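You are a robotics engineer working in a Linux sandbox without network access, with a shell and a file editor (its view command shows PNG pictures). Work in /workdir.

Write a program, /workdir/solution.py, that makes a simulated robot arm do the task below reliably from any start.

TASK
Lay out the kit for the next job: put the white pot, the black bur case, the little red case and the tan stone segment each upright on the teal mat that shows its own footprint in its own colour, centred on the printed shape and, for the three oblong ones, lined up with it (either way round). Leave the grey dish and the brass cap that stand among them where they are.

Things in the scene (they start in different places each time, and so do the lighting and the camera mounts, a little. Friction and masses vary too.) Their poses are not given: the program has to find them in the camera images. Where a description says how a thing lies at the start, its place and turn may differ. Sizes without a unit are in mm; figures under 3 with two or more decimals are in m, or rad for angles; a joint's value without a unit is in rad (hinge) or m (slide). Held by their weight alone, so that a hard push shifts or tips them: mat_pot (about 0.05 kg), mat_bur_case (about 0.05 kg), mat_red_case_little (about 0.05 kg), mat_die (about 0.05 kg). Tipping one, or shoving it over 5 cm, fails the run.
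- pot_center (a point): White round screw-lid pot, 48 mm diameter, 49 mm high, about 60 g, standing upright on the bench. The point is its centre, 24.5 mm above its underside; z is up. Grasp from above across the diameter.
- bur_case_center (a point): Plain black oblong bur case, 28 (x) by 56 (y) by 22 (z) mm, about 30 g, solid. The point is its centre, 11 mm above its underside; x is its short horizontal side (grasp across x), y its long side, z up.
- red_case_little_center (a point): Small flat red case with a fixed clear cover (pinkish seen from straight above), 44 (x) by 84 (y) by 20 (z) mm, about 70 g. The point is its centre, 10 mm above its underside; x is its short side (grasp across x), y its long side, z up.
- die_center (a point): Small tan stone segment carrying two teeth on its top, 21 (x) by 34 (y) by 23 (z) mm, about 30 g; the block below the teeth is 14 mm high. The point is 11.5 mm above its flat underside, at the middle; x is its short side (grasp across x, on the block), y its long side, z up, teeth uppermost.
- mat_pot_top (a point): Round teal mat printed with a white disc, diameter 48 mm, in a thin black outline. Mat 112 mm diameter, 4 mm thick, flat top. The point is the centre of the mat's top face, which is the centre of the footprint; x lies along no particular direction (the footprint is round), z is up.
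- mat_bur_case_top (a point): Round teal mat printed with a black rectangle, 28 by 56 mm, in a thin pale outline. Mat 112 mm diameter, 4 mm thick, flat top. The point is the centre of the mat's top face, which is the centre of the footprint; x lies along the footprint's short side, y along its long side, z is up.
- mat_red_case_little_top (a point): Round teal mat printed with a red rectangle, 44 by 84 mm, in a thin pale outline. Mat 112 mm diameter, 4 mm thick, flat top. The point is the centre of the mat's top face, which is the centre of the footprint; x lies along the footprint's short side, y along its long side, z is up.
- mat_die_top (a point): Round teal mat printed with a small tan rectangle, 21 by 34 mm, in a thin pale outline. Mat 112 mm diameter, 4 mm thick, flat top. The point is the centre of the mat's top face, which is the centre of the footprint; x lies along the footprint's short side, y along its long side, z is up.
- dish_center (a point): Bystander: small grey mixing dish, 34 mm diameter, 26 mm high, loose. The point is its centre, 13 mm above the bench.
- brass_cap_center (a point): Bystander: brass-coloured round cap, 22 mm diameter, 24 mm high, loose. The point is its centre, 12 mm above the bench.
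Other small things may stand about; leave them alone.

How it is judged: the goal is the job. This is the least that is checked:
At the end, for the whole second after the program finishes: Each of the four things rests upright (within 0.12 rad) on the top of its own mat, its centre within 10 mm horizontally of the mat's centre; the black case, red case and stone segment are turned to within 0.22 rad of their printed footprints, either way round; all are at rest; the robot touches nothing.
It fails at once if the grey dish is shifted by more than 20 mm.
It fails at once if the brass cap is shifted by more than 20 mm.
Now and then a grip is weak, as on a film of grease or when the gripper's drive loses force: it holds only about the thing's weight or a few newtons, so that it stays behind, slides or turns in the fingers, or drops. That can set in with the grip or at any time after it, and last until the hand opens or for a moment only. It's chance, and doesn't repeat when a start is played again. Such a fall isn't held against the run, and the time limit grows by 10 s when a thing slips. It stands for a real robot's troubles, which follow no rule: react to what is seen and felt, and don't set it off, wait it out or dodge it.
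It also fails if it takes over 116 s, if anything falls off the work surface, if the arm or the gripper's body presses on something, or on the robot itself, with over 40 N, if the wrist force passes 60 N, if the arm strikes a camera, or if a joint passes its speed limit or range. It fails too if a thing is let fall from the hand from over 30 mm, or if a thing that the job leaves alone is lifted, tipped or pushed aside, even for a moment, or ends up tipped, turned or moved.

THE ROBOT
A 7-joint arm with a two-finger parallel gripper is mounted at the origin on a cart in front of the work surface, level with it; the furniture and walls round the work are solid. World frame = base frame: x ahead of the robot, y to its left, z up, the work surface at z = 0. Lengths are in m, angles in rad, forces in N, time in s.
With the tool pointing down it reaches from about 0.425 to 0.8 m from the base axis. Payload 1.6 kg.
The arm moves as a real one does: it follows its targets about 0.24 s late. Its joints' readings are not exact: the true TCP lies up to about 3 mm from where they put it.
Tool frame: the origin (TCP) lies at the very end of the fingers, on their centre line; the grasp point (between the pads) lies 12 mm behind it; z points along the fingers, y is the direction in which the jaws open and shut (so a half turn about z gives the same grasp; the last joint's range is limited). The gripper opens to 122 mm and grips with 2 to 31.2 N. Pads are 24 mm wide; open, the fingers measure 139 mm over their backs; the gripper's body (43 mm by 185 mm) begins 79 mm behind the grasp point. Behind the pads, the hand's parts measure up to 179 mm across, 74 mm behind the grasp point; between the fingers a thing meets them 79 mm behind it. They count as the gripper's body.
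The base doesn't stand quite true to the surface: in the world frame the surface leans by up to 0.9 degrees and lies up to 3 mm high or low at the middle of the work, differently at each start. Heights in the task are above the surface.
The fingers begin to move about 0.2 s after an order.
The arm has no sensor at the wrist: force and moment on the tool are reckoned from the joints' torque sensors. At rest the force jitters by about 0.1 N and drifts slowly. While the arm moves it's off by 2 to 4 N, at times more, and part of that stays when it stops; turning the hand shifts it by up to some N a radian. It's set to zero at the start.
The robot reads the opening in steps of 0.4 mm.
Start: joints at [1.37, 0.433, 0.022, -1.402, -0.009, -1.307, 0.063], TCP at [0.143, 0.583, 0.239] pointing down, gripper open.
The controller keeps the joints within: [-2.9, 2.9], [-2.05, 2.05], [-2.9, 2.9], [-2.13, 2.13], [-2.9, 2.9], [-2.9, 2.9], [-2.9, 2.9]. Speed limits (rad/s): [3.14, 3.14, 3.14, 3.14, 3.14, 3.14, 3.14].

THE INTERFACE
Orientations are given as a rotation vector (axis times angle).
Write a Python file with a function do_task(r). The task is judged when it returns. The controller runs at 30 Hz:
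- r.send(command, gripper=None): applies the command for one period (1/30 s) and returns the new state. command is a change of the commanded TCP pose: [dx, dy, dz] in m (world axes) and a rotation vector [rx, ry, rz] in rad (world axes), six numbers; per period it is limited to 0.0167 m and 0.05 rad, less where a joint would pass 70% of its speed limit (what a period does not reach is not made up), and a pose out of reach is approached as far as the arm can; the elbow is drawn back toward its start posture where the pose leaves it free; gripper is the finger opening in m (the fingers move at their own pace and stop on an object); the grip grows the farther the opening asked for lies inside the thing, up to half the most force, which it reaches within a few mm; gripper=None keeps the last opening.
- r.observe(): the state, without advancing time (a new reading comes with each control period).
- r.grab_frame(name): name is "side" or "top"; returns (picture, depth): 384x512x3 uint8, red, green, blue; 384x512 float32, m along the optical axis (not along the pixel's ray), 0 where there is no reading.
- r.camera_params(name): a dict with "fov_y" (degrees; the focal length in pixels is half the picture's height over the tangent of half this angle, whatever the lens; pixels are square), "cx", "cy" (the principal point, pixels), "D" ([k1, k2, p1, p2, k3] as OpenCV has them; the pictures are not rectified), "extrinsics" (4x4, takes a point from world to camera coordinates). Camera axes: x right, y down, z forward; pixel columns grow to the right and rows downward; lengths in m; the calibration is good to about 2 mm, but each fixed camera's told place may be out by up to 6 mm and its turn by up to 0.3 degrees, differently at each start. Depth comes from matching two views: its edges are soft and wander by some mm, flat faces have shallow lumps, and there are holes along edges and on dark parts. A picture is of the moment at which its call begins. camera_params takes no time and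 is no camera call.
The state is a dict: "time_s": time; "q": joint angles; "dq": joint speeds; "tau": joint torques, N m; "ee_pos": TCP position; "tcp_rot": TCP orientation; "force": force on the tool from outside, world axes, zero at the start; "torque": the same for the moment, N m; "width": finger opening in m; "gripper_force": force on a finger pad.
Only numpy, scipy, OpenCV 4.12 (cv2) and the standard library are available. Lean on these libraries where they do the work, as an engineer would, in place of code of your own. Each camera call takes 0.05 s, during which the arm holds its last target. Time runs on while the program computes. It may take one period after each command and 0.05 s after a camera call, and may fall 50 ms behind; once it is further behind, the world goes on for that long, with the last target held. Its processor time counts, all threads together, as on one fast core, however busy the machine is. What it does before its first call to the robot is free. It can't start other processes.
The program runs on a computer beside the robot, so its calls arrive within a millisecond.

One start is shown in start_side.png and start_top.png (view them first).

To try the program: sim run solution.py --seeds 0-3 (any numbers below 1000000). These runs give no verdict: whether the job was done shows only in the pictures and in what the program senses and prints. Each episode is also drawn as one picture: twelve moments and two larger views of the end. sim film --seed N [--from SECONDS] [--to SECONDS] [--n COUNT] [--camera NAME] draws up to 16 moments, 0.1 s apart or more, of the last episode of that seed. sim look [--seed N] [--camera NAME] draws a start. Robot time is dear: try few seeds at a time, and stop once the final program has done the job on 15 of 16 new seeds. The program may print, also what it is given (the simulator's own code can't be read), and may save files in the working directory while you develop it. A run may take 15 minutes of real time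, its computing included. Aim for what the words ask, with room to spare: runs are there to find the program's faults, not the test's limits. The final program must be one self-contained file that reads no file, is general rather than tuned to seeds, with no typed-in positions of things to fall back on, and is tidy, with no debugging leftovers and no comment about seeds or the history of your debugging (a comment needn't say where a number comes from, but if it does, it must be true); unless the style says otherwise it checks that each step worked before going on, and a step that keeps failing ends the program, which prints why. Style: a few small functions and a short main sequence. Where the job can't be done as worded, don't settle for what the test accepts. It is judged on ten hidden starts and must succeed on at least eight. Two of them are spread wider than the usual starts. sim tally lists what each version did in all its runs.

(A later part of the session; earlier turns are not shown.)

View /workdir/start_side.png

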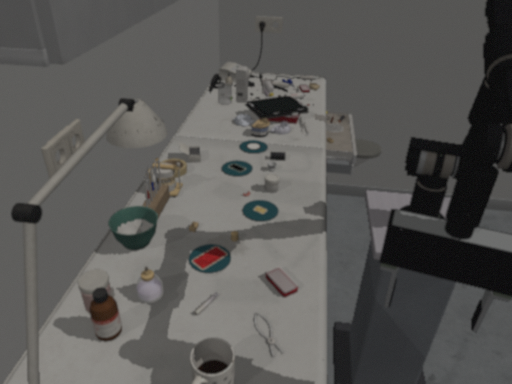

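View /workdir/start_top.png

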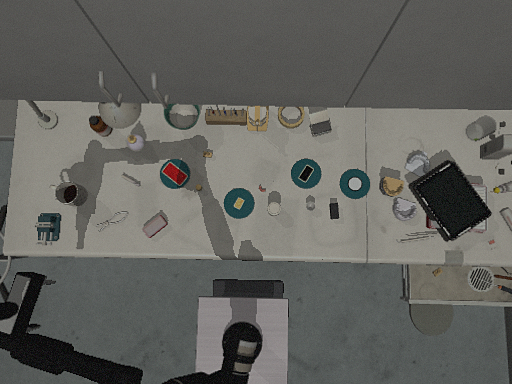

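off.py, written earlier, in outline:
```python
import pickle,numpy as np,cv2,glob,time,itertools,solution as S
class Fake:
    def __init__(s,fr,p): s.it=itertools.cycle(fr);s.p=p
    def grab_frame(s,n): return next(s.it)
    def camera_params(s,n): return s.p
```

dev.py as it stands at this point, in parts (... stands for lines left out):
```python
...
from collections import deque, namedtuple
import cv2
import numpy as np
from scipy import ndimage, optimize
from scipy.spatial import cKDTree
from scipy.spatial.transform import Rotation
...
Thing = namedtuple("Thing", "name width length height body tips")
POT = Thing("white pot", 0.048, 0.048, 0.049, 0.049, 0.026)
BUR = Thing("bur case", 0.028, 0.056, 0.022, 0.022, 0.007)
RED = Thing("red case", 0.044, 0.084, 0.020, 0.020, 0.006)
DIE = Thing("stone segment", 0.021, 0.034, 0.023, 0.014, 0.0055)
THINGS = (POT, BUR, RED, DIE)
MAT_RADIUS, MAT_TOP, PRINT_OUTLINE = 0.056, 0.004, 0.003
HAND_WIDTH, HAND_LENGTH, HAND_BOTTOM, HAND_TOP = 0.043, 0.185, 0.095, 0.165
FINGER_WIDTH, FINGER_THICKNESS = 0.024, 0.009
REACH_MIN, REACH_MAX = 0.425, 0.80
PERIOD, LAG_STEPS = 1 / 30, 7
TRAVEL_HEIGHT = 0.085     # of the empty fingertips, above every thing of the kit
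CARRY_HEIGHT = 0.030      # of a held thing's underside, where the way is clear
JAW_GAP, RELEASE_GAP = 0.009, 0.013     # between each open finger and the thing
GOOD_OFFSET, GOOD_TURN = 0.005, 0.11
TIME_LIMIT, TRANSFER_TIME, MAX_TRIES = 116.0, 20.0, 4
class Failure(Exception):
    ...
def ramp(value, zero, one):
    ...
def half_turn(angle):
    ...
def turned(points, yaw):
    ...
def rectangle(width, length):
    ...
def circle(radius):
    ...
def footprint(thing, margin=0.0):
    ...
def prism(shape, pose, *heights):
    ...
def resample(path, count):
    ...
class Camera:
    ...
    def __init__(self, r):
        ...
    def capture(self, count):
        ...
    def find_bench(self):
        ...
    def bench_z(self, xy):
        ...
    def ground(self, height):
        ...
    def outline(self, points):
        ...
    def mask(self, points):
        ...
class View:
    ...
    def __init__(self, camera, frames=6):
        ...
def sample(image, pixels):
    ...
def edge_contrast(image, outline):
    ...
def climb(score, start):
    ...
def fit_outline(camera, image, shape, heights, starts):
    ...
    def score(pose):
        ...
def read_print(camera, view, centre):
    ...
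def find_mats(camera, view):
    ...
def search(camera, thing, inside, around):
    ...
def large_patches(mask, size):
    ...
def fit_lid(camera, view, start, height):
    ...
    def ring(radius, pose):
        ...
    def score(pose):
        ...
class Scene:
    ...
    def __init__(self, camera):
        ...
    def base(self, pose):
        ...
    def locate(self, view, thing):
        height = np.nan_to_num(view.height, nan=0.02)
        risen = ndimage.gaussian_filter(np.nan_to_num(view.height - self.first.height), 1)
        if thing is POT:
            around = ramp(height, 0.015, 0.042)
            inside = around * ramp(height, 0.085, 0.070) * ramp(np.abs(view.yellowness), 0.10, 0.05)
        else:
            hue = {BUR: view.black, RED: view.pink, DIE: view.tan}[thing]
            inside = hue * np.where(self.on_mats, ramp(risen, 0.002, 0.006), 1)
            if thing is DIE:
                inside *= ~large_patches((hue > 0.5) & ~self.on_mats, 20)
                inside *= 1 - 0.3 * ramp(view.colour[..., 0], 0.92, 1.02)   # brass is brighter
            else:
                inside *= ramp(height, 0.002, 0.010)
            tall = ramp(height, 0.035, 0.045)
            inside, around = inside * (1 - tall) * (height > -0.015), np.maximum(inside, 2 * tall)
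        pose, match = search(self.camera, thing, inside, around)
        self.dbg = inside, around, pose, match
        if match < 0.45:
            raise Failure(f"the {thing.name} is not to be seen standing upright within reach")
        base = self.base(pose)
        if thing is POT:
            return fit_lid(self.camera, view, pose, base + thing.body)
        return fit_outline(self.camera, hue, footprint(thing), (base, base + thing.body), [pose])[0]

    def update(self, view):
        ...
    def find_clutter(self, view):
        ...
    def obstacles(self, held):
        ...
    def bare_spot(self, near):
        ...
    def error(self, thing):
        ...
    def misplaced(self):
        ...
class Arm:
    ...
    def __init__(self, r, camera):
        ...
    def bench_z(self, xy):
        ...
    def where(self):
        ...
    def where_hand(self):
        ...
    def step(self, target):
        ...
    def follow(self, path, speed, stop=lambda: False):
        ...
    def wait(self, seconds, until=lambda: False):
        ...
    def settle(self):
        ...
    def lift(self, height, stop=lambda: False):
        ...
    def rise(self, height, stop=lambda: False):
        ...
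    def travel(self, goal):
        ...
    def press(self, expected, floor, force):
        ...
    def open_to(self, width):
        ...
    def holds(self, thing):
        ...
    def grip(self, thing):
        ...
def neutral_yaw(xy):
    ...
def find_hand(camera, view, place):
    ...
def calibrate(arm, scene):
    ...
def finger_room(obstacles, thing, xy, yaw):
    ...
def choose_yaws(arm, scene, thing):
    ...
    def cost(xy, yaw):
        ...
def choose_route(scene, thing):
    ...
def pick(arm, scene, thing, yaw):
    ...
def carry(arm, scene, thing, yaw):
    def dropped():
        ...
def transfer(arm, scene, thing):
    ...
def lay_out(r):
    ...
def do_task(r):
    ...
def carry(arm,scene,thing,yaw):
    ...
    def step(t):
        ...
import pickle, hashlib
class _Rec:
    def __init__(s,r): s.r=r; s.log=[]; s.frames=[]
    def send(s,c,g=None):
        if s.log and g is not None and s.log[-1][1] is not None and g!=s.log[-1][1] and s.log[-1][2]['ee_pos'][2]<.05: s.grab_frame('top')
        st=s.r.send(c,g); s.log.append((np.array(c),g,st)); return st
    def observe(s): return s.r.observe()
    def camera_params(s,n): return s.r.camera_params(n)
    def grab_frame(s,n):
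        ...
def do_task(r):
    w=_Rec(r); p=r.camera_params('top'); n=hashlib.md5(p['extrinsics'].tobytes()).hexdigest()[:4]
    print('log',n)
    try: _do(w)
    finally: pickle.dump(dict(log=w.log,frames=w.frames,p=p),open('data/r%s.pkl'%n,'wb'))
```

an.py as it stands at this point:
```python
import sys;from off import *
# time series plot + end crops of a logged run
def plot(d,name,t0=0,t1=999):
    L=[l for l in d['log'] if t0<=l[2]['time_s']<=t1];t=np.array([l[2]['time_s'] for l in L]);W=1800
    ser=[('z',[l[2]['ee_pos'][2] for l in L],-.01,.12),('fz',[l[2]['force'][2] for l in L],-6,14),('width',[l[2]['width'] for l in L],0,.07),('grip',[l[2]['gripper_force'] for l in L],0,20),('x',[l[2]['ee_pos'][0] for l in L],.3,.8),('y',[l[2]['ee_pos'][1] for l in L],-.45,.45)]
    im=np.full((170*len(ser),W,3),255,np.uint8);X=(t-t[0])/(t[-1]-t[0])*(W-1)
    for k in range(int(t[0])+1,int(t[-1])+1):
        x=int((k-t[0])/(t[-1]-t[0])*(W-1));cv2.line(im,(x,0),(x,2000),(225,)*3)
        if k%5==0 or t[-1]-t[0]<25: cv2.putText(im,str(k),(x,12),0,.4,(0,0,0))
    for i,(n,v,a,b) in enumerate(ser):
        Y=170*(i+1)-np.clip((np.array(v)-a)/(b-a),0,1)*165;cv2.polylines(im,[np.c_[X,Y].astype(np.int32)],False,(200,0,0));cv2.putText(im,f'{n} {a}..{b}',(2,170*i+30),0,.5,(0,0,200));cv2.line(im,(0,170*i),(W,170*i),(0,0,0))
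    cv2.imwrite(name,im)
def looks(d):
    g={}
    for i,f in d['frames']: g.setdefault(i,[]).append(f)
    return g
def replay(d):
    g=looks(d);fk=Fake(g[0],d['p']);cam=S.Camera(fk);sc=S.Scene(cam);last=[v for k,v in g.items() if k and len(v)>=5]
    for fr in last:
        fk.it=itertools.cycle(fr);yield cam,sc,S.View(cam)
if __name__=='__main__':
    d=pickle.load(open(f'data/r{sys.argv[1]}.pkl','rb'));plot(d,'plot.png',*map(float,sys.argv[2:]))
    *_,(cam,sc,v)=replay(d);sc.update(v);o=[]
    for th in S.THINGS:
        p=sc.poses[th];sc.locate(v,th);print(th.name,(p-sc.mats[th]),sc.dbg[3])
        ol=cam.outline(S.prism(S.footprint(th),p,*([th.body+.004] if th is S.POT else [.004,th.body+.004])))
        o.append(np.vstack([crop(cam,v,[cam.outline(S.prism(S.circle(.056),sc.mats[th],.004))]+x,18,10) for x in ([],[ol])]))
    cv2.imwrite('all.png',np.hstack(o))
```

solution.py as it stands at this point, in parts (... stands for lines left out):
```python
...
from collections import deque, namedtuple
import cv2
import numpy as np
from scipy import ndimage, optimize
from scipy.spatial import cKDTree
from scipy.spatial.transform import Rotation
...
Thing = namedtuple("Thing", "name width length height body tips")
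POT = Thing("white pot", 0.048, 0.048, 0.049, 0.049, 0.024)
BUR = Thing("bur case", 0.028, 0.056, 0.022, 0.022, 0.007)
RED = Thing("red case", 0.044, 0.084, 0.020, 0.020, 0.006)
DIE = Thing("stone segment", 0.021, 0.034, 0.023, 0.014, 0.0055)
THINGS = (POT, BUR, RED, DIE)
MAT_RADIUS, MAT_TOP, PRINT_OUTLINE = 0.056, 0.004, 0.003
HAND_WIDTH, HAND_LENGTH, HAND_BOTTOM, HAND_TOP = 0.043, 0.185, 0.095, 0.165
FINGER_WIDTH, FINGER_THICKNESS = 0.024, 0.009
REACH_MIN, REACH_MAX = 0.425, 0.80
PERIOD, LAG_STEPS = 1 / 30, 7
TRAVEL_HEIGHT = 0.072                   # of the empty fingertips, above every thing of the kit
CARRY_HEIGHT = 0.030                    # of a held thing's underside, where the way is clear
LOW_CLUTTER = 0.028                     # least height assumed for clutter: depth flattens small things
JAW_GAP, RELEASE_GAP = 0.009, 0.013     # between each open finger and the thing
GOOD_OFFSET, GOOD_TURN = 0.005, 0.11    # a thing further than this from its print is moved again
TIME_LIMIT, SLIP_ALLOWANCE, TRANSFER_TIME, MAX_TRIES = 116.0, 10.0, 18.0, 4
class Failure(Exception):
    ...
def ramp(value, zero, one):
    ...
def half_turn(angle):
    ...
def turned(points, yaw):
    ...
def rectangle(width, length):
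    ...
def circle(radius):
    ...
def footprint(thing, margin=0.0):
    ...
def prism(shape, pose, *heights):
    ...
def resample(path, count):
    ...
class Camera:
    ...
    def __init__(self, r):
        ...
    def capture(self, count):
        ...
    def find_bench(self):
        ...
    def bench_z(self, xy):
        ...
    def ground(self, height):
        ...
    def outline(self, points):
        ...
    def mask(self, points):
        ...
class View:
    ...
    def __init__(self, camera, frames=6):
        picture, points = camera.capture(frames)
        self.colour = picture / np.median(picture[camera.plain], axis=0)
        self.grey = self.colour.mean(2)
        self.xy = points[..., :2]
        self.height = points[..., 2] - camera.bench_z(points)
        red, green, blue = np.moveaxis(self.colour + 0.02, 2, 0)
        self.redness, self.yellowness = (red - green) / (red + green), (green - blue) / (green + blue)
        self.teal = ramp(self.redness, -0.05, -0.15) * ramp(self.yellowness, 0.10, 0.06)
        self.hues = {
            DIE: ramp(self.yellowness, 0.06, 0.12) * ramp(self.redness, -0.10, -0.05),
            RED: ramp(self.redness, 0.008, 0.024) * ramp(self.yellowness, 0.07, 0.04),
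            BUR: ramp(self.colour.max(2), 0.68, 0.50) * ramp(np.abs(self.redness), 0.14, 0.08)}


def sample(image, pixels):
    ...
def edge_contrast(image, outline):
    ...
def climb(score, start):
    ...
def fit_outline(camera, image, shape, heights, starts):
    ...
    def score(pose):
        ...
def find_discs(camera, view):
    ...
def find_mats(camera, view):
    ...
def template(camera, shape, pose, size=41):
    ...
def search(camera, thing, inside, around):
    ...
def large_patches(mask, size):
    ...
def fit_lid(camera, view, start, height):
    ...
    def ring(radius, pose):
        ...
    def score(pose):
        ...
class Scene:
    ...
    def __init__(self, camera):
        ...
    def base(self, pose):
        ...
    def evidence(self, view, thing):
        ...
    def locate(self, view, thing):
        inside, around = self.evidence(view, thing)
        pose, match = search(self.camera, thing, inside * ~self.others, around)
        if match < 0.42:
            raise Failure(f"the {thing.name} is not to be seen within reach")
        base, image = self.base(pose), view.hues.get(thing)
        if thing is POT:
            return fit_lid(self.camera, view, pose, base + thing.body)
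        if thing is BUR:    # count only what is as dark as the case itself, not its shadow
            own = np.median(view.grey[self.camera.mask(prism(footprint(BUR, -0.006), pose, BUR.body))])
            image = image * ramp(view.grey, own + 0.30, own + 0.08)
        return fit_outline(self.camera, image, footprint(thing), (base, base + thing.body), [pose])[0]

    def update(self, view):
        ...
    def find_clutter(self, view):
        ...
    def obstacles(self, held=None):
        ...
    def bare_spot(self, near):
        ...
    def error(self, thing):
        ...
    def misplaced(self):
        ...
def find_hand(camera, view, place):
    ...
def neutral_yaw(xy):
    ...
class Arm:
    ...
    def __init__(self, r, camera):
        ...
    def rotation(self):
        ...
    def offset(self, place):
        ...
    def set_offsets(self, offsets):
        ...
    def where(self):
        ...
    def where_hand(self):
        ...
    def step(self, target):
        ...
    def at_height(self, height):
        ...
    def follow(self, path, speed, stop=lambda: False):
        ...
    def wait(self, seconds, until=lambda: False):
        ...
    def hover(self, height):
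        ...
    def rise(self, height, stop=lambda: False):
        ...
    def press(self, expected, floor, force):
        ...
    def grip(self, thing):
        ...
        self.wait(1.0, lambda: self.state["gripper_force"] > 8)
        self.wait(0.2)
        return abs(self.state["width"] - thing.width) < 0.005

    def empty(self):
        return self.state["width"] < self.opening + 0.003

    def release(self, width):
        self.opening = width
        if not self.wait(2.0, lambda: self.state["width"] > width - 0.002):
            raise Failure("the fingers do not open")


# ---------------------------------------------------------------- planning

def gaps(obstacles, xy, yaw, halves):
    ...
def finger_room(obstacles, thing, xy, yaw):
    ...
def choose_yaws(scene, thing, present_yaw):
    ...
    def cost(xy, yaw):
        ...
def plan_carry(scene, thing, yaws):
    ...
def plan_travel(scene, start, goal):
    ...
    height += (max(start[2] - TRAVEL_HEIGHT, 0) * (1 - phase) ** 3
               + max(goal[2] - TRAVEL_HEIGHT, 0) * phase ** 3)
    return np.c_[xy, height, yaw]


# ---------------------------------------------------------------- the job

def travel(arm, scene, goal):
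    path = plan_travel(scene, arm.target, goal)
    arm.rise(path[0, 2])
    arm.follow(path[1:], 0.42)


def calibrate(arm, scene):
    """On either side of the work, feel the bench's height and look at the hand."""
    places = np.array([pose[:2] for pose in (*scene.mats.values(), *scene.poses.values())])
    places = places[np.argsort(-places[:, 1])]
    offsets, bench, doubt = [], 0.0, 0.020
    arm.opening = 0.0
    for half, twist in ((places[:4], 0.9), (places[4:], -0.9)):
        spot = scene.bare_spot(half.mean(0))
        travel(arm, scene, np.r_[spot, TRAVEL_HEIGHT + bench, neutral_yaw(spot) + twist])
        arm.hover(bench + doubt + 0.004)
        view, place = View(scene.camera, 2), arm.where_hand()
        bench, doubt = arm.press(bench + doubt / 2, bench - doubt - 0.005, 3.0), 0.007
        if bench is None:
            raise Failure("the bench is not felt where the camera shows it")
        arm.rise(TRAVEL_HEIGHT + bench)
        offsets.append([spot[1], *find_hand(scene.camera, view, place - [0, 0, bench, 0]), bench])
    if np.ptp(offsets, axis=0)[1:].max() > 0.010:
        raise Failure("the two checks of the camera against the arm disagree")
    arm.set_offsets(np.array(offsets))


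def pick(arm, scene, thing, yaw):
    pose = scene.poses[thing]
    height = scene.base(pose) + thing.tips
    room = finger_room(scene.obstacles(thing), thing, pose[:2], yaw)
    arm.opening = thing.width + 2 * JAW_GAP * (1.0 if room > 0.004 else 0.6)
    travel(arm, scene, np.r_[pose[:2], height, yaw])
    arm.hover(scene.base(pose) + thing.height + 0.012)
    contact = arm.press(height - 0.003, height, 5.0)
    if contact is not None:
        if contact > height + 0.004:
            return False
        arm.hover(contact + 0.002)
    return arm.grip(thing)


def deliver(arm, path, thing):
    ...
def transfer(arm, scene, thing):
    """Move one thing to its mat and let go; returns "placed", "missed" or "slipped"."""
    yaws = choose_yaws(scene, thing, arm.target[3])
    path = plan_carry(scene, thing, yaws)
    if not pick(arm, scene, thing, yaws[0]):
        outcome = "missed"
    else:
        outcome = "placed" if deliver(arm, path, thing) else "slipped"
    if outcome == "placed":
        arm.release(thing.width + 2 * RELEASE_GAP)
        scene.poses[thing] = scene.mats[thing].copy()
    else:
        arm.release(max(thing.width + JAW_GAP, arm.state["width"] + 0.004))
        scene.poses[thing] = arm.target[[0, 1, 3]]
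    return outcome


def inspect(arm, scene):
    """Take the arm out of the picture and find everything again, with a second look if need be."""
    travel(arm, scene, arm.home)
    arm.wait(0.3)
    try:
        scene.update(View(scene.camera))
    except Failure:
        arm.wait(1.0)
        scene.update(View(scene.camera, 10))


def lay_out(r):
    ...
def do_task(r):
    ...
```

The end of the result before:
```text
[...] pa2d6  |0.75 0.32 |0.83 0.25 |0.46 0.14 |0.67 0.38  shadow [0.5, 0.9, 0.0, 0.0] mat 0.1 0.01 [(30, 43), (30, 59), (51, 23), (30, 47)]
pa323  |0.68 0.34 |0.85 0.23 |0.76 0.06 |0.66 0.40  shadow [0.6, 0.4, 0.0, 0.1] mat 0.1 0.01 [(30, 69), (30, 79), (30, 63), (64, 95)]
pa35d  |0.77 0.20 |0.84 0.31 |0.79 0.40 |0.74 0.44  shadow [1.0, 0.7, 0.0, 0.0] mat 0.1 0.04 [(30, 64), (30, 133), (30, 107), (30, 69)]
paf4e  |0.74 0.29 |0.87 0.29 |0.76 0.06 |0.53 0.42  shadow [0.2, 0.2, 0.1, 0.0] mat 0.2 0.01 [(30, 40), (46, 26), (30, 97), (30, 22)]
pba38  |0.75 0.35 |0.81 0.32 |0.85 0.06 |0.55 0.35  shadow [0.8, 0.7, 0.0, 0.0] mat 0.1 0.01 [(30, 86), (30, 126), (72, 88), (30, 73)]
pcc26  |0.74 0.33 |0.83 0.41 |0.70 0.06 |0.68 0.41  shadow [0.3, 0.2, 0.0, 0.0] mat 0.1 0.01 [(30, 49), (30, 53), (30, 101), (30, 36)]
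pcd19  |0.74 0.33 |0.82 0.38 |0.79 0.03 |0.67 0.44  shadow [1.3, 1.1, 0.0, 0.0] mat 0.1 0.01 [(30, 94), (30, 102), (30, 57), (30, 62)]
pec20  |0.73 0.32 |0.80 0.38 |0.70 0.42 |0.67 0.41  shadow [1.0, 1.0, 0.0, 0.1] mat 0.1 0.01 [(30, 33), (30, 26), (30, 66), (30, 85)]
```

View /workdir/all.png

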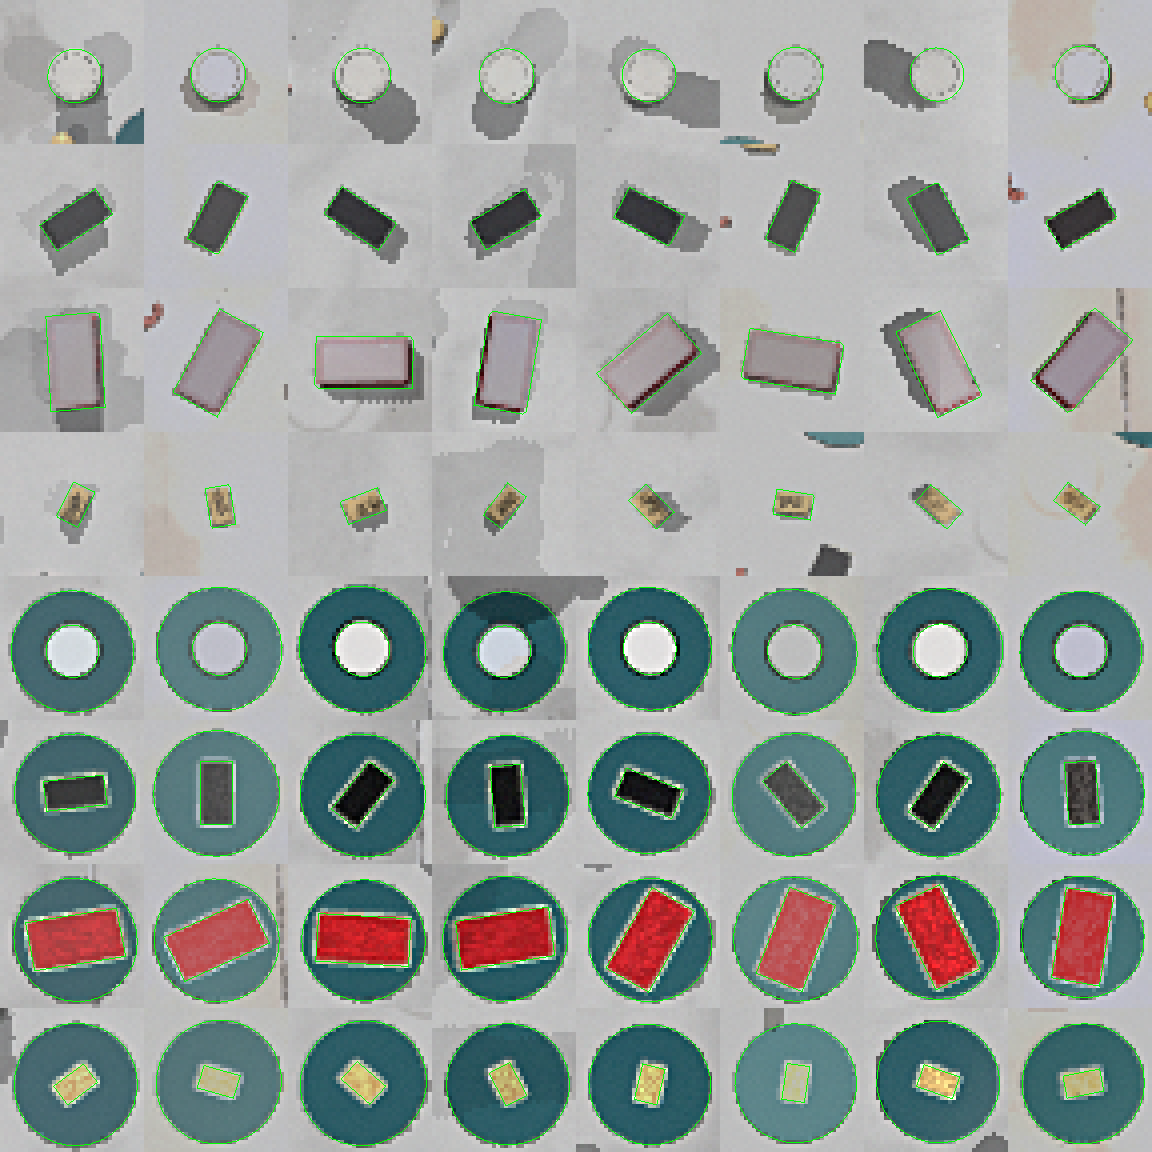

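```bash
cd /workdir; cat > ft.py <<'E'
from off import *
from scipy import ndimage as ni
for fn in sorted(glob.glob('data/[pm]*.pkl')):
    d=pickle.load(open(fn,'rb'));cam=S.Camera(Fake(d['top'],d['top_p']));sc=S.Scene(cam);v=sc.first
    print(fn[5:-4].ljust(6),end=' ')
    for th in (S.RED,S.DIE):
        p=sc.poses[th];m=cam.mask(S.prism(S.footprint(th,-.003),p,th.body));r=cam.mask(S.prism(S.footprint(th,.02),p,0))&~cam.mask(S.prism(S.footprint(th,.006),p,0,.02))
        f=lambda im,m:'%4d %4d %4d'%tuple(1e3*np.nanpercentile(im[m],[15,50,85]))
        print('| red',f(v.redness,m),'bg',f(v.redness,r)[5:10],'yel',f(v.yellowness,m),'bg',f(v.yellowness,r)[5:10],'h',f(v.height,m)[5:10],end='')
    ev,ar=sc.evidence(v,S.DIE);m=cam.mask(S.prism(S.footprint(S.DIE,-.003),p,.014));print(' R',f(v.colour[...,0],m),end='')
    ev=ev*~cam.mask(S.prism(S.footprint(th,.012),p,0,th.height));q=S.search(cam,th,ev,ar)[0];m=cam.mask(S.prism(S.circle(.007),q,.02));print(' cap',f(v.colour[...,0],m),f(v.yellowness,m)[5:10])
E
python3 ft.py
```

```text
m2     | red   19   27   69 bg    0  yel  -24  -15   -9 bg    0  h   18 | red   60   72   81 bg    0  yel  121  147  163 bg    0  h    8  R  594  826 1039 cap  938 1013 1088  169 
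p0     | red   21   28   71 bg    0  yel  -14   -9   -5 bg    0  h   17 | red   57   71   81 bg    0  yel  112  141  157 bg    0  h   10  R  626  984 1034 cap 1005 1050 1099  163 
p0d87  | red   28   33   71 bg    0  yel   -5   -1    1 bg    0  h   18 | red    4   26   59 bg    0  yel   87  132  165 bg    0  h    7  R  740 1001 1032 cap  992 1012 1031  155 
p0f7b  | red   18   24   57 bg    0  yel   -8   -3    0 bg    1  h   18 | red   64   75   81 bg    0  yel  140  170  187 bg   -2  h    9  R  646  866 1028 cap  960 1004 1013  183 
p1     | red   20   27   68 bg    0  yel  -13   -9   -5 bg    0  h   16 | red   66   74   81 bg    0  yel  120  143  162 bg    0  h   10  R  596  873  994 cap 1006 1061 1122  171 
p1142  | red   33   38   90 bg    0  yel   -8   -1    1 bg    0  h   13 | red   18   31   83 bg    0  yel  126  176  201 bg    0  h   11  R  640  994 1042 cap  945 1007 1028  200 
p2a6a  | red   17   23   61 bg    0  yel  -14   -9   -5 bg    0  h   18 | red   38   63   74 bg    0  yel   74  118  142 bg    0  h    8  R  633  895 1008 cap  982 1042 1129  156 
p316b  | red   32   38   85 bg    0  yel   -6    1    5 bg   -1  h   20 | red   20   42   77 bg    0  yel  127  203  216 bg    0  h   13  R  782  937 1022 cap  847 1006 1020  196 
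p508c  | red   17   24   59 bg    0  yel  -13   -9   -4 bg    0  h   17 | red   60   73   82 bg    0  yel  124  149  166 bg    0  h   10  R  682  779  984 cap  976 1072 1142  173 
p5b9d  | red   13   18   47 bg    0  yel  -18  -10   -5 bg   -1  h   15 | red   47   61   73 bg    0  yel   83  109  140 bg   -1  h    9  R  600  872 1062 cap  942 1068 1132  145 
p646a  | red   16   27   68 bg    0  yel  -17  -10   -5 bg    0  h   14 | red   54   65   77 bg    0  yel   89  121  139 bg    0  h   10  R  647  807 1010 cap  823 1026 1091  150 
p6fe5  | red   21   27   58 bg   -1  yel  -27  -22  -18 bg   -6  h   19 | red   56   62   75 bg    0  yel   86  123  145 bg   -5  h    7  R  672  890 1038 cap 1001 1012 1024  167 
p7350  | red   30   36   83 bg    0  yel   -9   -5   -2 bg   -2  h   18 | red   55   73   83 bg    0  yel  143  164  180 bg   -2  h   11  R  629  897 1020 cap  922 1015 1039  192 
p7cbf  | red   23   31   89 bg    0  yel  -20  -13   -7 bg    1  h   16 | red   59   72   82 bg    0  yel  115  142  160 bg    0  h    8  R  619  907 1056 cap  758 1015 1076  172 
p9fc5  | red   28   34   85 bg    0  yel   -8   -3    0 bg    0  h   19 | red   48   62   77 bg    0  yel  100  162  181 bg   -1  h   12  R  592  976 1054 cap 1000 1012 1037  197 
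pa2d6  | red    9   16   56 bg    0  yel  -31  -21  -13 bg    0  h   19 | red   39   71   79 bg    0  yel   69  139  161 bg    0  h    9  R  551  821  943 cap  941 1070 1088  170 
pa323  | red   19   26   63 bg    0  yel  -14   -9   -4 bg    0  h   18 | red   60   74   81 bg    0  yel  120  142  160 bg    0  h   10  R  509  775 1030 cap  823 1019 1148  162 
pa35d  | red   34   41   82 bg    0  yel  -18  -11   -7 bg  -14  h   18 | red   23   55  107 bg    0  yel  123  199  218 bg   30  h   10  R  710  949 1012 cap  991 1007 1027  226 
paf4e  | red   20   25   59 bg    0  yel   -7   -3    0 bg    0  h   16 | red   48   57   62 bg    0  yel   90  129  157 bg    0  h    9  R  607  890 1038 cap  657  754 1010  134 
pba38  | red   30   35   82 bg    0  yel   -7   -3    0 bg    0  h   17 | red   19   29   55 bg    0  yel   84  130  158 bg    0  h    8  R  742  975 1027 cap  737 1009 1025  144 
pcc26  | red   16   26   68 bg    0  yel  -21  -12   -7 bg    0  h   17 | red   65   73   81 bg    0  yel  129  146  160 bg    0  h    9  R  669  861  991 cap  600 1010 1063  166 
pcd19  | red   19   28   70 bg    0  yel  -13   -9   -4 bg    0  h   19 | red   56   70   75 bg    0  yel  106  138  149 bg    0  h   11  R  693  853 1060 cap  854 1023 1113  165 
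pec20  | red   32   37   77 bg    3  yel  -42  -33  -28 bg   18  h   20 | red   57   75  104 bg    0  yel  111  167  181 bg    2  h   12  R  727  873 1014 cap  898 1011 1020  196
```

```bash
cd /workdir; cat > ft2.py <<'E'
from off import *
from scipy import ndimage as ni
res={}
for fn in sorted(glob.glob('data/[pm]*.pkl')):
    d=pickle.load(open(fn,'rb'));cam=S.Camera(Fake(d['top'],d['top_p']));sc=S.Scene(cam);v=sc.first;h=np.nan_to_num(v.height,nan=.02);tall=S.ramp(h,.035,.045)
    p=sc.poses[S.DIE];own=cam.mask(S.prism(S.footprint(S.DIE,.012),p,0,.02))
    for lo,hi in ((.06,.12),(.05,.09),(.04,.08)):
      for pen in (0,.3):
        hue=S.ramp(v.yellowness,lo,hi)*S.ramp(v.redness,-.1,-.05)*~sc.on_mats
        i=hue*~S.large_patches(hue>.5,20)*(1-pen*S.ramp(v.colour[...,0],.92,1.02));ar=np.maximum(i,2*tall);i=i*(1-tall)*(h>-.015)
        a=S.search(cam,S.DIE,i*own,ar)[1];q,b=S.search(cam,S.DIE,i*~own,ar);res.setdefault((lo,hi,pen),[]).append((a,b))
        if lo==.05 and pen==0: print(fn,round(a,2),round(b,2),q[:2].round(2))
for k,r in res.items():
    r=np.array(r);print(k,'min die %.2f max other %.2f min ratio %.2f'%(r[:,0].min(),r[:,1].max(),(r[:,0]/r[:,1]).min()))
E
python3 ft2.py
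```

```text
data/m2.pkl 0.77 0.52 [0.68 0.01]
data/p0.pkl 0.76 0.52 [0.53 0.13]
data/p0d87.pkl 0.73 0.51 [0.52 0.15]
data/p0f7b.pkl 0.76 0.52 [0.53 0.15]
data/p1.pkl 0.77 0.52 [0.58 0.11]
data/p1142.pkl 0.74 0.52 [0.54 0.14]
data/p2a6a.pkl 0.72 0.48 [0.53 0.15]
data/p316b.pkl 0.78 0.54 [0.42 0.16]
data/p508c.pkl 0.74 0.52 [0.57 0.18]
data/p5b9d.pkl 0.67 0.53 [0.49 0.15]
data/p646a.pkl 0.71 0.5 [0.52 0.14]
data/p6fe5.pkl 0.72 0.49 [0.51 0.16]
data/p7350.pkl 0.75 0.53 [0.59 0.19]
data/p7cbf.pkl 0.78 0.57 [0.53 0.17]
data/p9fc5.pkl 0.8 0.54 [0.53 0.15]
data/pa2d6.pkl 0.71 0.53 [0.5  0.19]
data/pa323.pkl 0.79 0.53 [0.53 0.15]
data/pa35d.pkl 0.86 0.54 [0.43 0.08]
data/paf4e.pkl 0.73 0.51 [0.41 0.22]
data/pba38.pkl 0.72 0.49 [0.53 0.14]
data/pcc26.pkl 0.76 0.56 [0.51 0.16]
data/pcd19.pkl 0.78 0.58 [0.61 0.25]
data/pec20.pkl 0.77 0.53 [0.47 0.11]
(0.06, 0.12, 0) min die 0.55 max other 0.56 min ratio 1.10
(0.06, 0.12, 0.3) min die 0.49 max other 0.44 min ratio 1.25
(0.05, 0.09, 0) min die 0.67 max other 0.58 min ratio 1.27
(0.05, 0.09, 0.3) min die 0.61 max other 0.47 min ratio 1.48
(0.04, 0.08, 0) min die 0.70 max other 0.60 min ratio 1.31
(0.04, 0.08, 0.3) min die 0.64 max other 0.48 min ratio 1.50
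```

```bash
cd /workdir; python3 - <<'E'
s=open('solution.py').read()
def rep(a,b):
    global s
    assert s.count(a)==1,a
    s=s.replace(a,b)
rep('''        self.hues = {
            DIE: ramp(self.yellowness, 0.06, 0.12) *''','''        tint = cv2.medianBlur(np.uint8(np.clip(self.yellowness, 0, 0.08) * 1000), 31) / 1000
        self.hues = {
            DIE: ramp(self.yellowness - tint, 0.04, 0.08) *''')
rep("RED: ramp(self.redness, 0.008, 0.024) * ramp(self.yellowness, 0.07, 0.04)","RED: ramp(self.redness - 0.4 * self.yellowness, 0.008, 0.018) * ramp(self.yellowness, 0.05, 0.025)")
rep("if match < 0.42","if match < 0.45")
open('solution.py','w').write(s)
E
cat > ft3.py <<'E'
from off import *
from scipy import ndimage as ni
src=open('off2.py').read();exec(src[src.index('def shade'):src.index('rng=np')])
def lid(cam,view,start,k,w,pr):
    ring=lambda r,p:cam.outline(S.prism(S.circle(r),p,.049))
    sh=S.ramp(np.abs(view.grey-cv2.medianBlur(np.uint8(np.clip(view.grey*170,0,255)),k)/170),.025,.10)
    return S.climb(lambda p:S.sample(sh,ring(.019,p)).mean()-w*S.sample(sh,ring(.014,p)).mean()-pr*np.sum(((p-start)[:2]/.006)**2),start)[0]
res={};rng=np.random.default_rng(1)
for fn in sorted(glob.glob('data/[pm]*.pkl')):
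    d=pickle.load(open(fn,'rb'));cam=S.Camera(Fake(d['top'],d['top_p']));sc=S.Scene(cam);p=sc.poses[S.POT]
    st=S.search(cam,S.POT,*sc.evidence(sc.first,S.POT))[0];cam.r=Fake(shade(d['top'],rng,cam,sc),0);v2=S.View(cam)
    e=lambda q:1e3*np.linalg.norm((q-p)[:2])
    res.setdefault('depth',[]).append((e(st),e(st)));res.setdefault('now',[]).append((0,e(S.fit_lid(cam,v2,st,.049))))
    for k in (5,7,9):
      for w in (1,2):
        res.setdefault((k,w),[]).append([e(lid(cam,v,st,k,w,.03)) for v in (sc.first,v2)])
for k,r in res.items(): print(k,np.mean(r,0),np.max(r,0))
E
python3 ft3.py; python3 off2.py | cut -c1-56
```

```text
depth [2.6893 2.6893] [6.3241 6.3241]
now [0.     1.4192] [0.     6.9834]
(5, 1) [0.7984 1.6942] [2.2033 9.3714]
(5, 2) [0.5599 1.297 ] [1.4695 9.4738]
(7, 1) [0.7998 1.6288] [2.3554 5.8178]
(7, 2) [0.5234 1.3596] [1.4114 5.5984]
(9, 1) [0.9323 1.9345] [5.0858 7.9136]
(9, 2) [0.5957 1.7263] [2.2632 5.7823]
m2     |0.76 0.36 |0.78 0.32 |0.84 0.36 |0.71 0.43  shad
p0     |0.77 0.31 |0.84 0.43 |0.86 0.42 |0.69 0.42  shad
p0d87  |0.74 0.33 |0.83 0.37 |0.84 0.22 |0.64 0.41  shad
p0f7b  |0.75 0.30 |0.79 0.44 |0.84 0.24 |0.68 0.43  shad
p1     |0.77 0.35 |0.87 0.29 |0.87 0.47 |0.72 0.43  shad
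p1142  |0.75 0.29 |0.83 0.38 |0.84 0.28 |0.66 0.42  shad
p2a6a  |0.76 0.41 |0.83 0.28 |0.85 0.40 |0.69 0.40  shad
p316b  |0.76 0.27 |0.81 0.41 |0.88 0.32 |0.70 0.44  shad
p508c  |0.76 0.24 |0.83 0.35 |0.86 0.39 |0.72 0.45  shad
p5b9d  |0.72 0.37 |0.86 0.41 |0.74 0.37 |0.64 0.42  shad
p646a  |0.65 0.34 |0.81 0.42 |0.78 0.44 |0.66 0.42  shad
p6fe5  |0.72 0.34 |0.84 0.41 |0.85 0.43 |0.66 0.40  shad
p7350  |0.71 0.30 |0.87 0.40 |0.85 0.20 |0.70 0.43  shad
p7cbf  |0.73 0.40 |0.81 0.40 |0.86 0.40 |0.71 0.47  shad
p9fc5  |0.76 0.30 |0.83 0.33 |0.85 0.27 |0.72 0.44  shad
pa2d6  |0.75 0.32 |0.83 0.25 |0.78 0.37 |0.73 0.45  shad
pa323  |0.68 0.34 |0.85 0.23 |0.84 0.40 |0.74 0.44  shad
pa35d  |0.77 0.20 |0.84 0.31 |0.77 0.40 |0.75 0.44  shad
paf4e  |0.74 0.29 |0.87 0.29 |0.82 0.12 |0.65 0.41  shad
pba38  |0.75 0.35 |0.81 0.32 |0.85 0.11 |0.64 0.39  shad
pcc26  |0.74 0.33 |0.83 0.41 |0.82 0.40 |0.72 0.47  shad
pcd19  |0.74 0.33 |0.82 0.38 |0.87 0.30 |0.72 0.48  shad
pec20  |0.73 0.32 |0.80 0.38 |0.74 0.51 |0.71 0.43  shad
```

```bash
cd /workdir; for s in 28 44 16 33; do sim run solution.py --seeds $s; done; sim tally | tail -2
```

```text
seed 28: ran (70.19 s, 3.62 s of it while the program computed)
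  peaks (forces smoothed over 0.04 s; joint_speed as a share of its limit): {'wrist_N': 16.71, 'joint_speed': 0.4}
  printed:
    21 s: red case slipped
    43 s: bur case placed
    55 s: red case placed
    59 s: stone segment missed
    Stopped: the stone segment is not to be seen within reach.
seed 28 drawn, picture: /workdir/pics/film_31_28.png
1 run
seed 44: ran (101.08 s, 2.85 s of it while the program computed)
  peaks (forces smoothed over 0.04 s; joint_speed as a share of its limit): {'wrist_N': 26.73, 'joint_speed': 0.36}
  printed:
    25 s: bur case placed
    36 s: white pot placed
    42 s: stone segment missed
    63 s: stone segment placed
    77 s: white pot placed
    93 s: red case placed
    Stopped: no tries or no time left to put the white pot in place.
seed 44 drawn, picture: /workdir/pics/film_32_44.png
1 run
seed 16: ran (115.29 s, 3.59 s of it while the program computed)
  peaks (forces smoothed over 0.04 s; joint_speed as a share of its limit): {'wrist_N': 32.67, 'joint_speed': 0.33}
  printed:
    28 s: white pot placed
    34 s: bur case missed
    52 s: stone segment placed
    68 s: bur case placed
    79 s: red case placed
    92 s: white pot placed
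    108 s: white pot placed
    Stopped: no tries or no time left to put the white pot in place.
seed 16 drawn, picture: /workdir/pics/film_33_16.png
1 run
seed 33: ran (69.18 s, 1.91 s of it while the program computed)
  peaks (forces smoothed over 0.04 s; joint_speed as a share of its limit): {'wrist_N': 8.57, 'joint_speed': 0.25}
  printed:
    26 s: stone segment placed
    39 s: bur case placed
    51 s: white pot placed
    63 s: red case placed
    The white pot lies 3.3 mm and 0.00 rad from its print.
    The bur case lies 2.0 mm and 0.00 rad from its print.
    The red case lies 0.8 mm and 0.02 rad from its print.
    The stone segment lies 1.0 mm and 0.04 rad from its print.
seed 33 drawn, picture: /workdir/pics/film_34_33.png
1 run
version 7, dev.py: 1 runs, on seeds 11; peak wrist force 8 N, highest fall 19 mm, largest shift of a thing to be left alone 0 mm
version 8, solution.py as it stands: 4 runs, on seeds 16,28,33,44; peak wrist force 33 N, highest fall 2 mm, largest shift of a thing to be left alone 0 mm
```

View /workdir/pics/film_31_28.png

View /workdir/pics/film_33_16.png

View /workdir/pics/film_32_44.png

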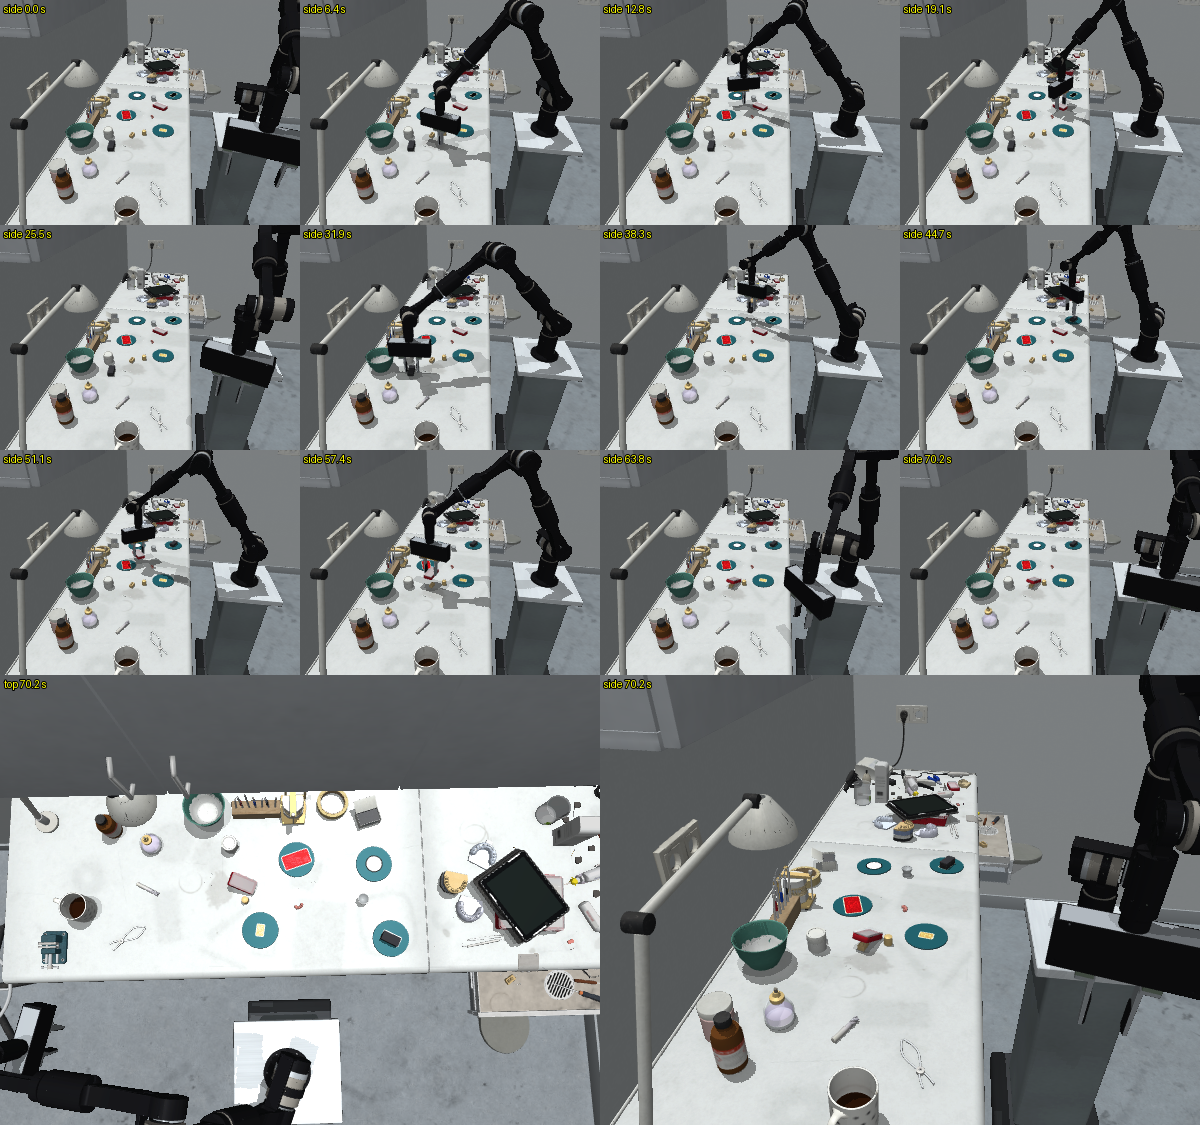

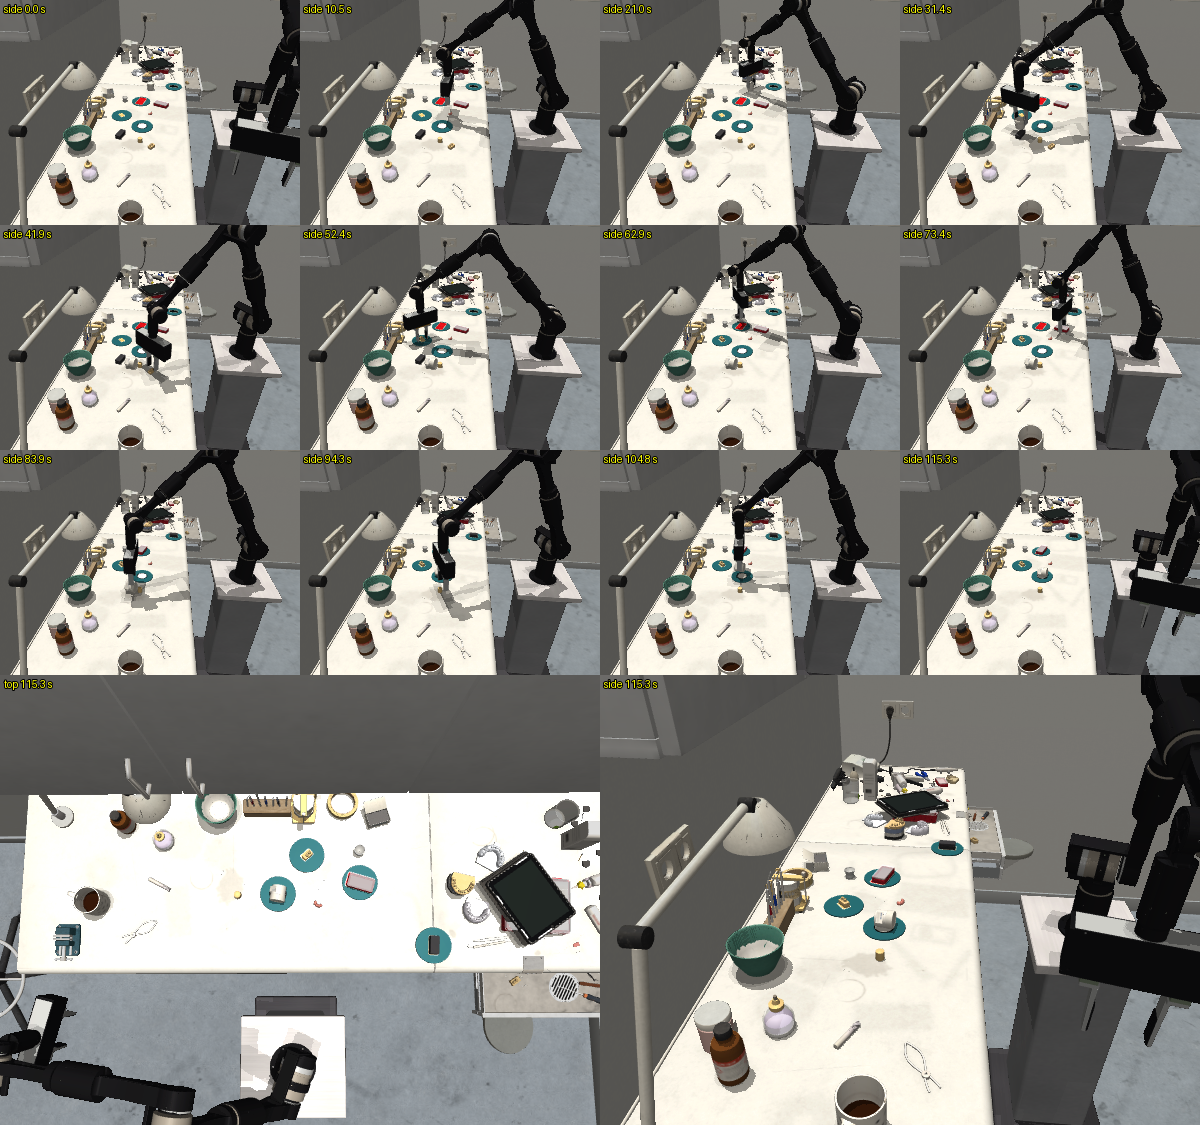

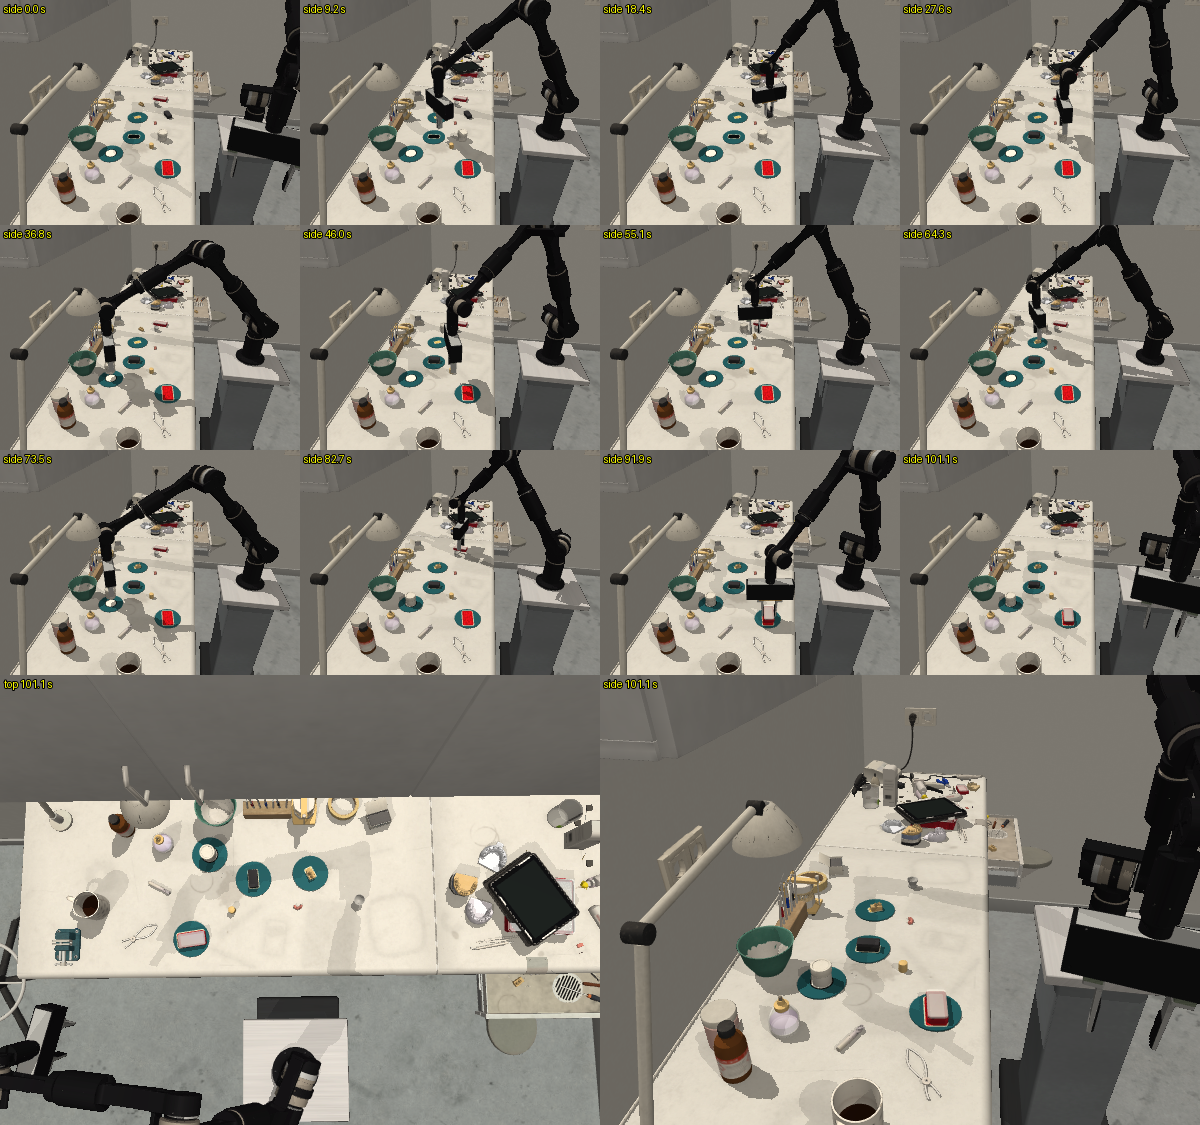

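```bash
cd /workdir; python3 - <<'E'
s=open('solution.py').read()
def rep(a,b):
    global s
    assert s.count(a)==1,a
    s=s.replace(a,b)
rep('''def travel(arm, scene, goal):
    path = plan_travel(scene, arm.target, goal)
    arm.rise(path[0, 2])
    arm.follow(path[1:], 0.42)
''','''def travel(arm, scene, goal, opening):
    """Take the empty hand to above a goal. The fingers stay as they are until they are clear."""
    path = plan_travel(scene, arm.target, goal)
    arm.rise(path[0, 2])
    arm.wait(0.5, lambda: arm.where()[2] > path[0, 2] - 0.012)
    arm.opening = opening
    arm.follow(path[1:], 0.42)
    arm.set_fingers(opening)
''')
rep("    arm.opening = 0.0\n","")
rep("neutral_yaw(spot) + twist])","neutral_yaw(spot) + twist], 0.0)")
rep('''    arm.opening = thing.width + 2 * JAW_GAP * (1.0 if room > 0.004 else 0.6)
    travel(arm, scene, np.r_[pose[:2], height, yaw])''','''    gap = JAW_GAP if room > 0.004 else 0.6 * JAW_GAP
    travel(arm, scene, np.r_[pose[:2], height, yaw], thing.width + 2 * gap)''')
rep("travel(arm, scene, arm.home)","travel(arm, scene, arm.home, arm.opening)")
rep('''    def release(self, width):
        self.opening = width
        if not self.wait(2.0, lambda: self.state["width"] > width - 0.002):
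            raise Failure("the fingers do not open")''','''    def set_fingers(self, width):
        self.opening = width
        if not self.wait(2.0, lambda: abs(self.state["width"] - width) < 0.002):
            raise Failure("the fingers do not reach the opening asked for")''')
s=s.replace("arm.release(","arm.set_fingers(")
open('solution.py','w').write(s)
s=open('wrap.txt').read()
rep("        if s.log and g is not None and s.log[-1][1] is not None and g!=s.log[-1][1] and s.log[-1][2]['ee_pos'][2]<.05: s.grab_frame('top')\n","")
rep("finally: pickle.dump(dict(log=w.log,frames=w.frames,p=p),open('data/r%s.pkl'%n,'wb'))","finally: pickle.dump(dict(log=w.log,frames=w.frames[:12]+w.frames[12:][-18:],p=p),open('data/r%s.pkl'%n,'wb'))")
open('wrap.txt','w').write(s)
s=open('an.py').read()
rep("sc.locate(v,th);print(th.name,(p-sc.mats[th]),sc.dbg[3])","i,a=sc.evidence(v,th);q,m=S.search(cam,th,i*~sc.others,a);print(th.name,(p-sc.mats[th]),q-sc.mats[th],m)")
open('an.py','w').write(s)
E
cat solution.py wrap.txt > dev.py; sim run dev.py --seeds 44; sim run dev.py --seeds 28
```

```text
seed 44: ran (70.79 s, 1.99 s of it while the program computed)
  peaks (forces smoothed over 0.04 s; joint_speed as a share of its limit): {'wrist_N': 8.76, 'joint_speed': 0.25}
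  printed:
    log a2d6
    25 s: bur case placed
    36 s: white pot placed
    48 s: stone segment placed
    63 s: red case placed
    The white pot lies 3.4 mm and 0.00 rad from its print.
    The bur case lies 2.4 mm and 0.00 rad from its print.
    The red case lies 4.2 mm and 0.00 rad from its print.
    The stone segment lies 1.3 mm and 0.02 rad from its print.
seed 44 drawn, picture: /workdir/pics/film_35_44.png
1 run
seed 28: ran (78.57 s, 1.9 s of it while the program computed)
  peaks (forces smoothed over 0.04 s; joint_speed as a share of its limit): {'wrist_N': 8.36, 'joint_speed': 0.38}
  printed:
    log bb5f
    26 s: red case placed
    39 s: stone segment placed
    52 s: white pot placed
    68 s: bur case placed
    The white pot lies 2.5 mm and 0.00 rad from its print.
    The bur case lies 3.0 mm and 0.00 rad from its print.
    The red case lies 2.3 mm and 0.00 rad from its print.
    The stone segment lies 1.4 mm and 0.00 rad from its print.
seed 28 drawn, picture: /workdir/pics/film_36_28.png
1 run
```

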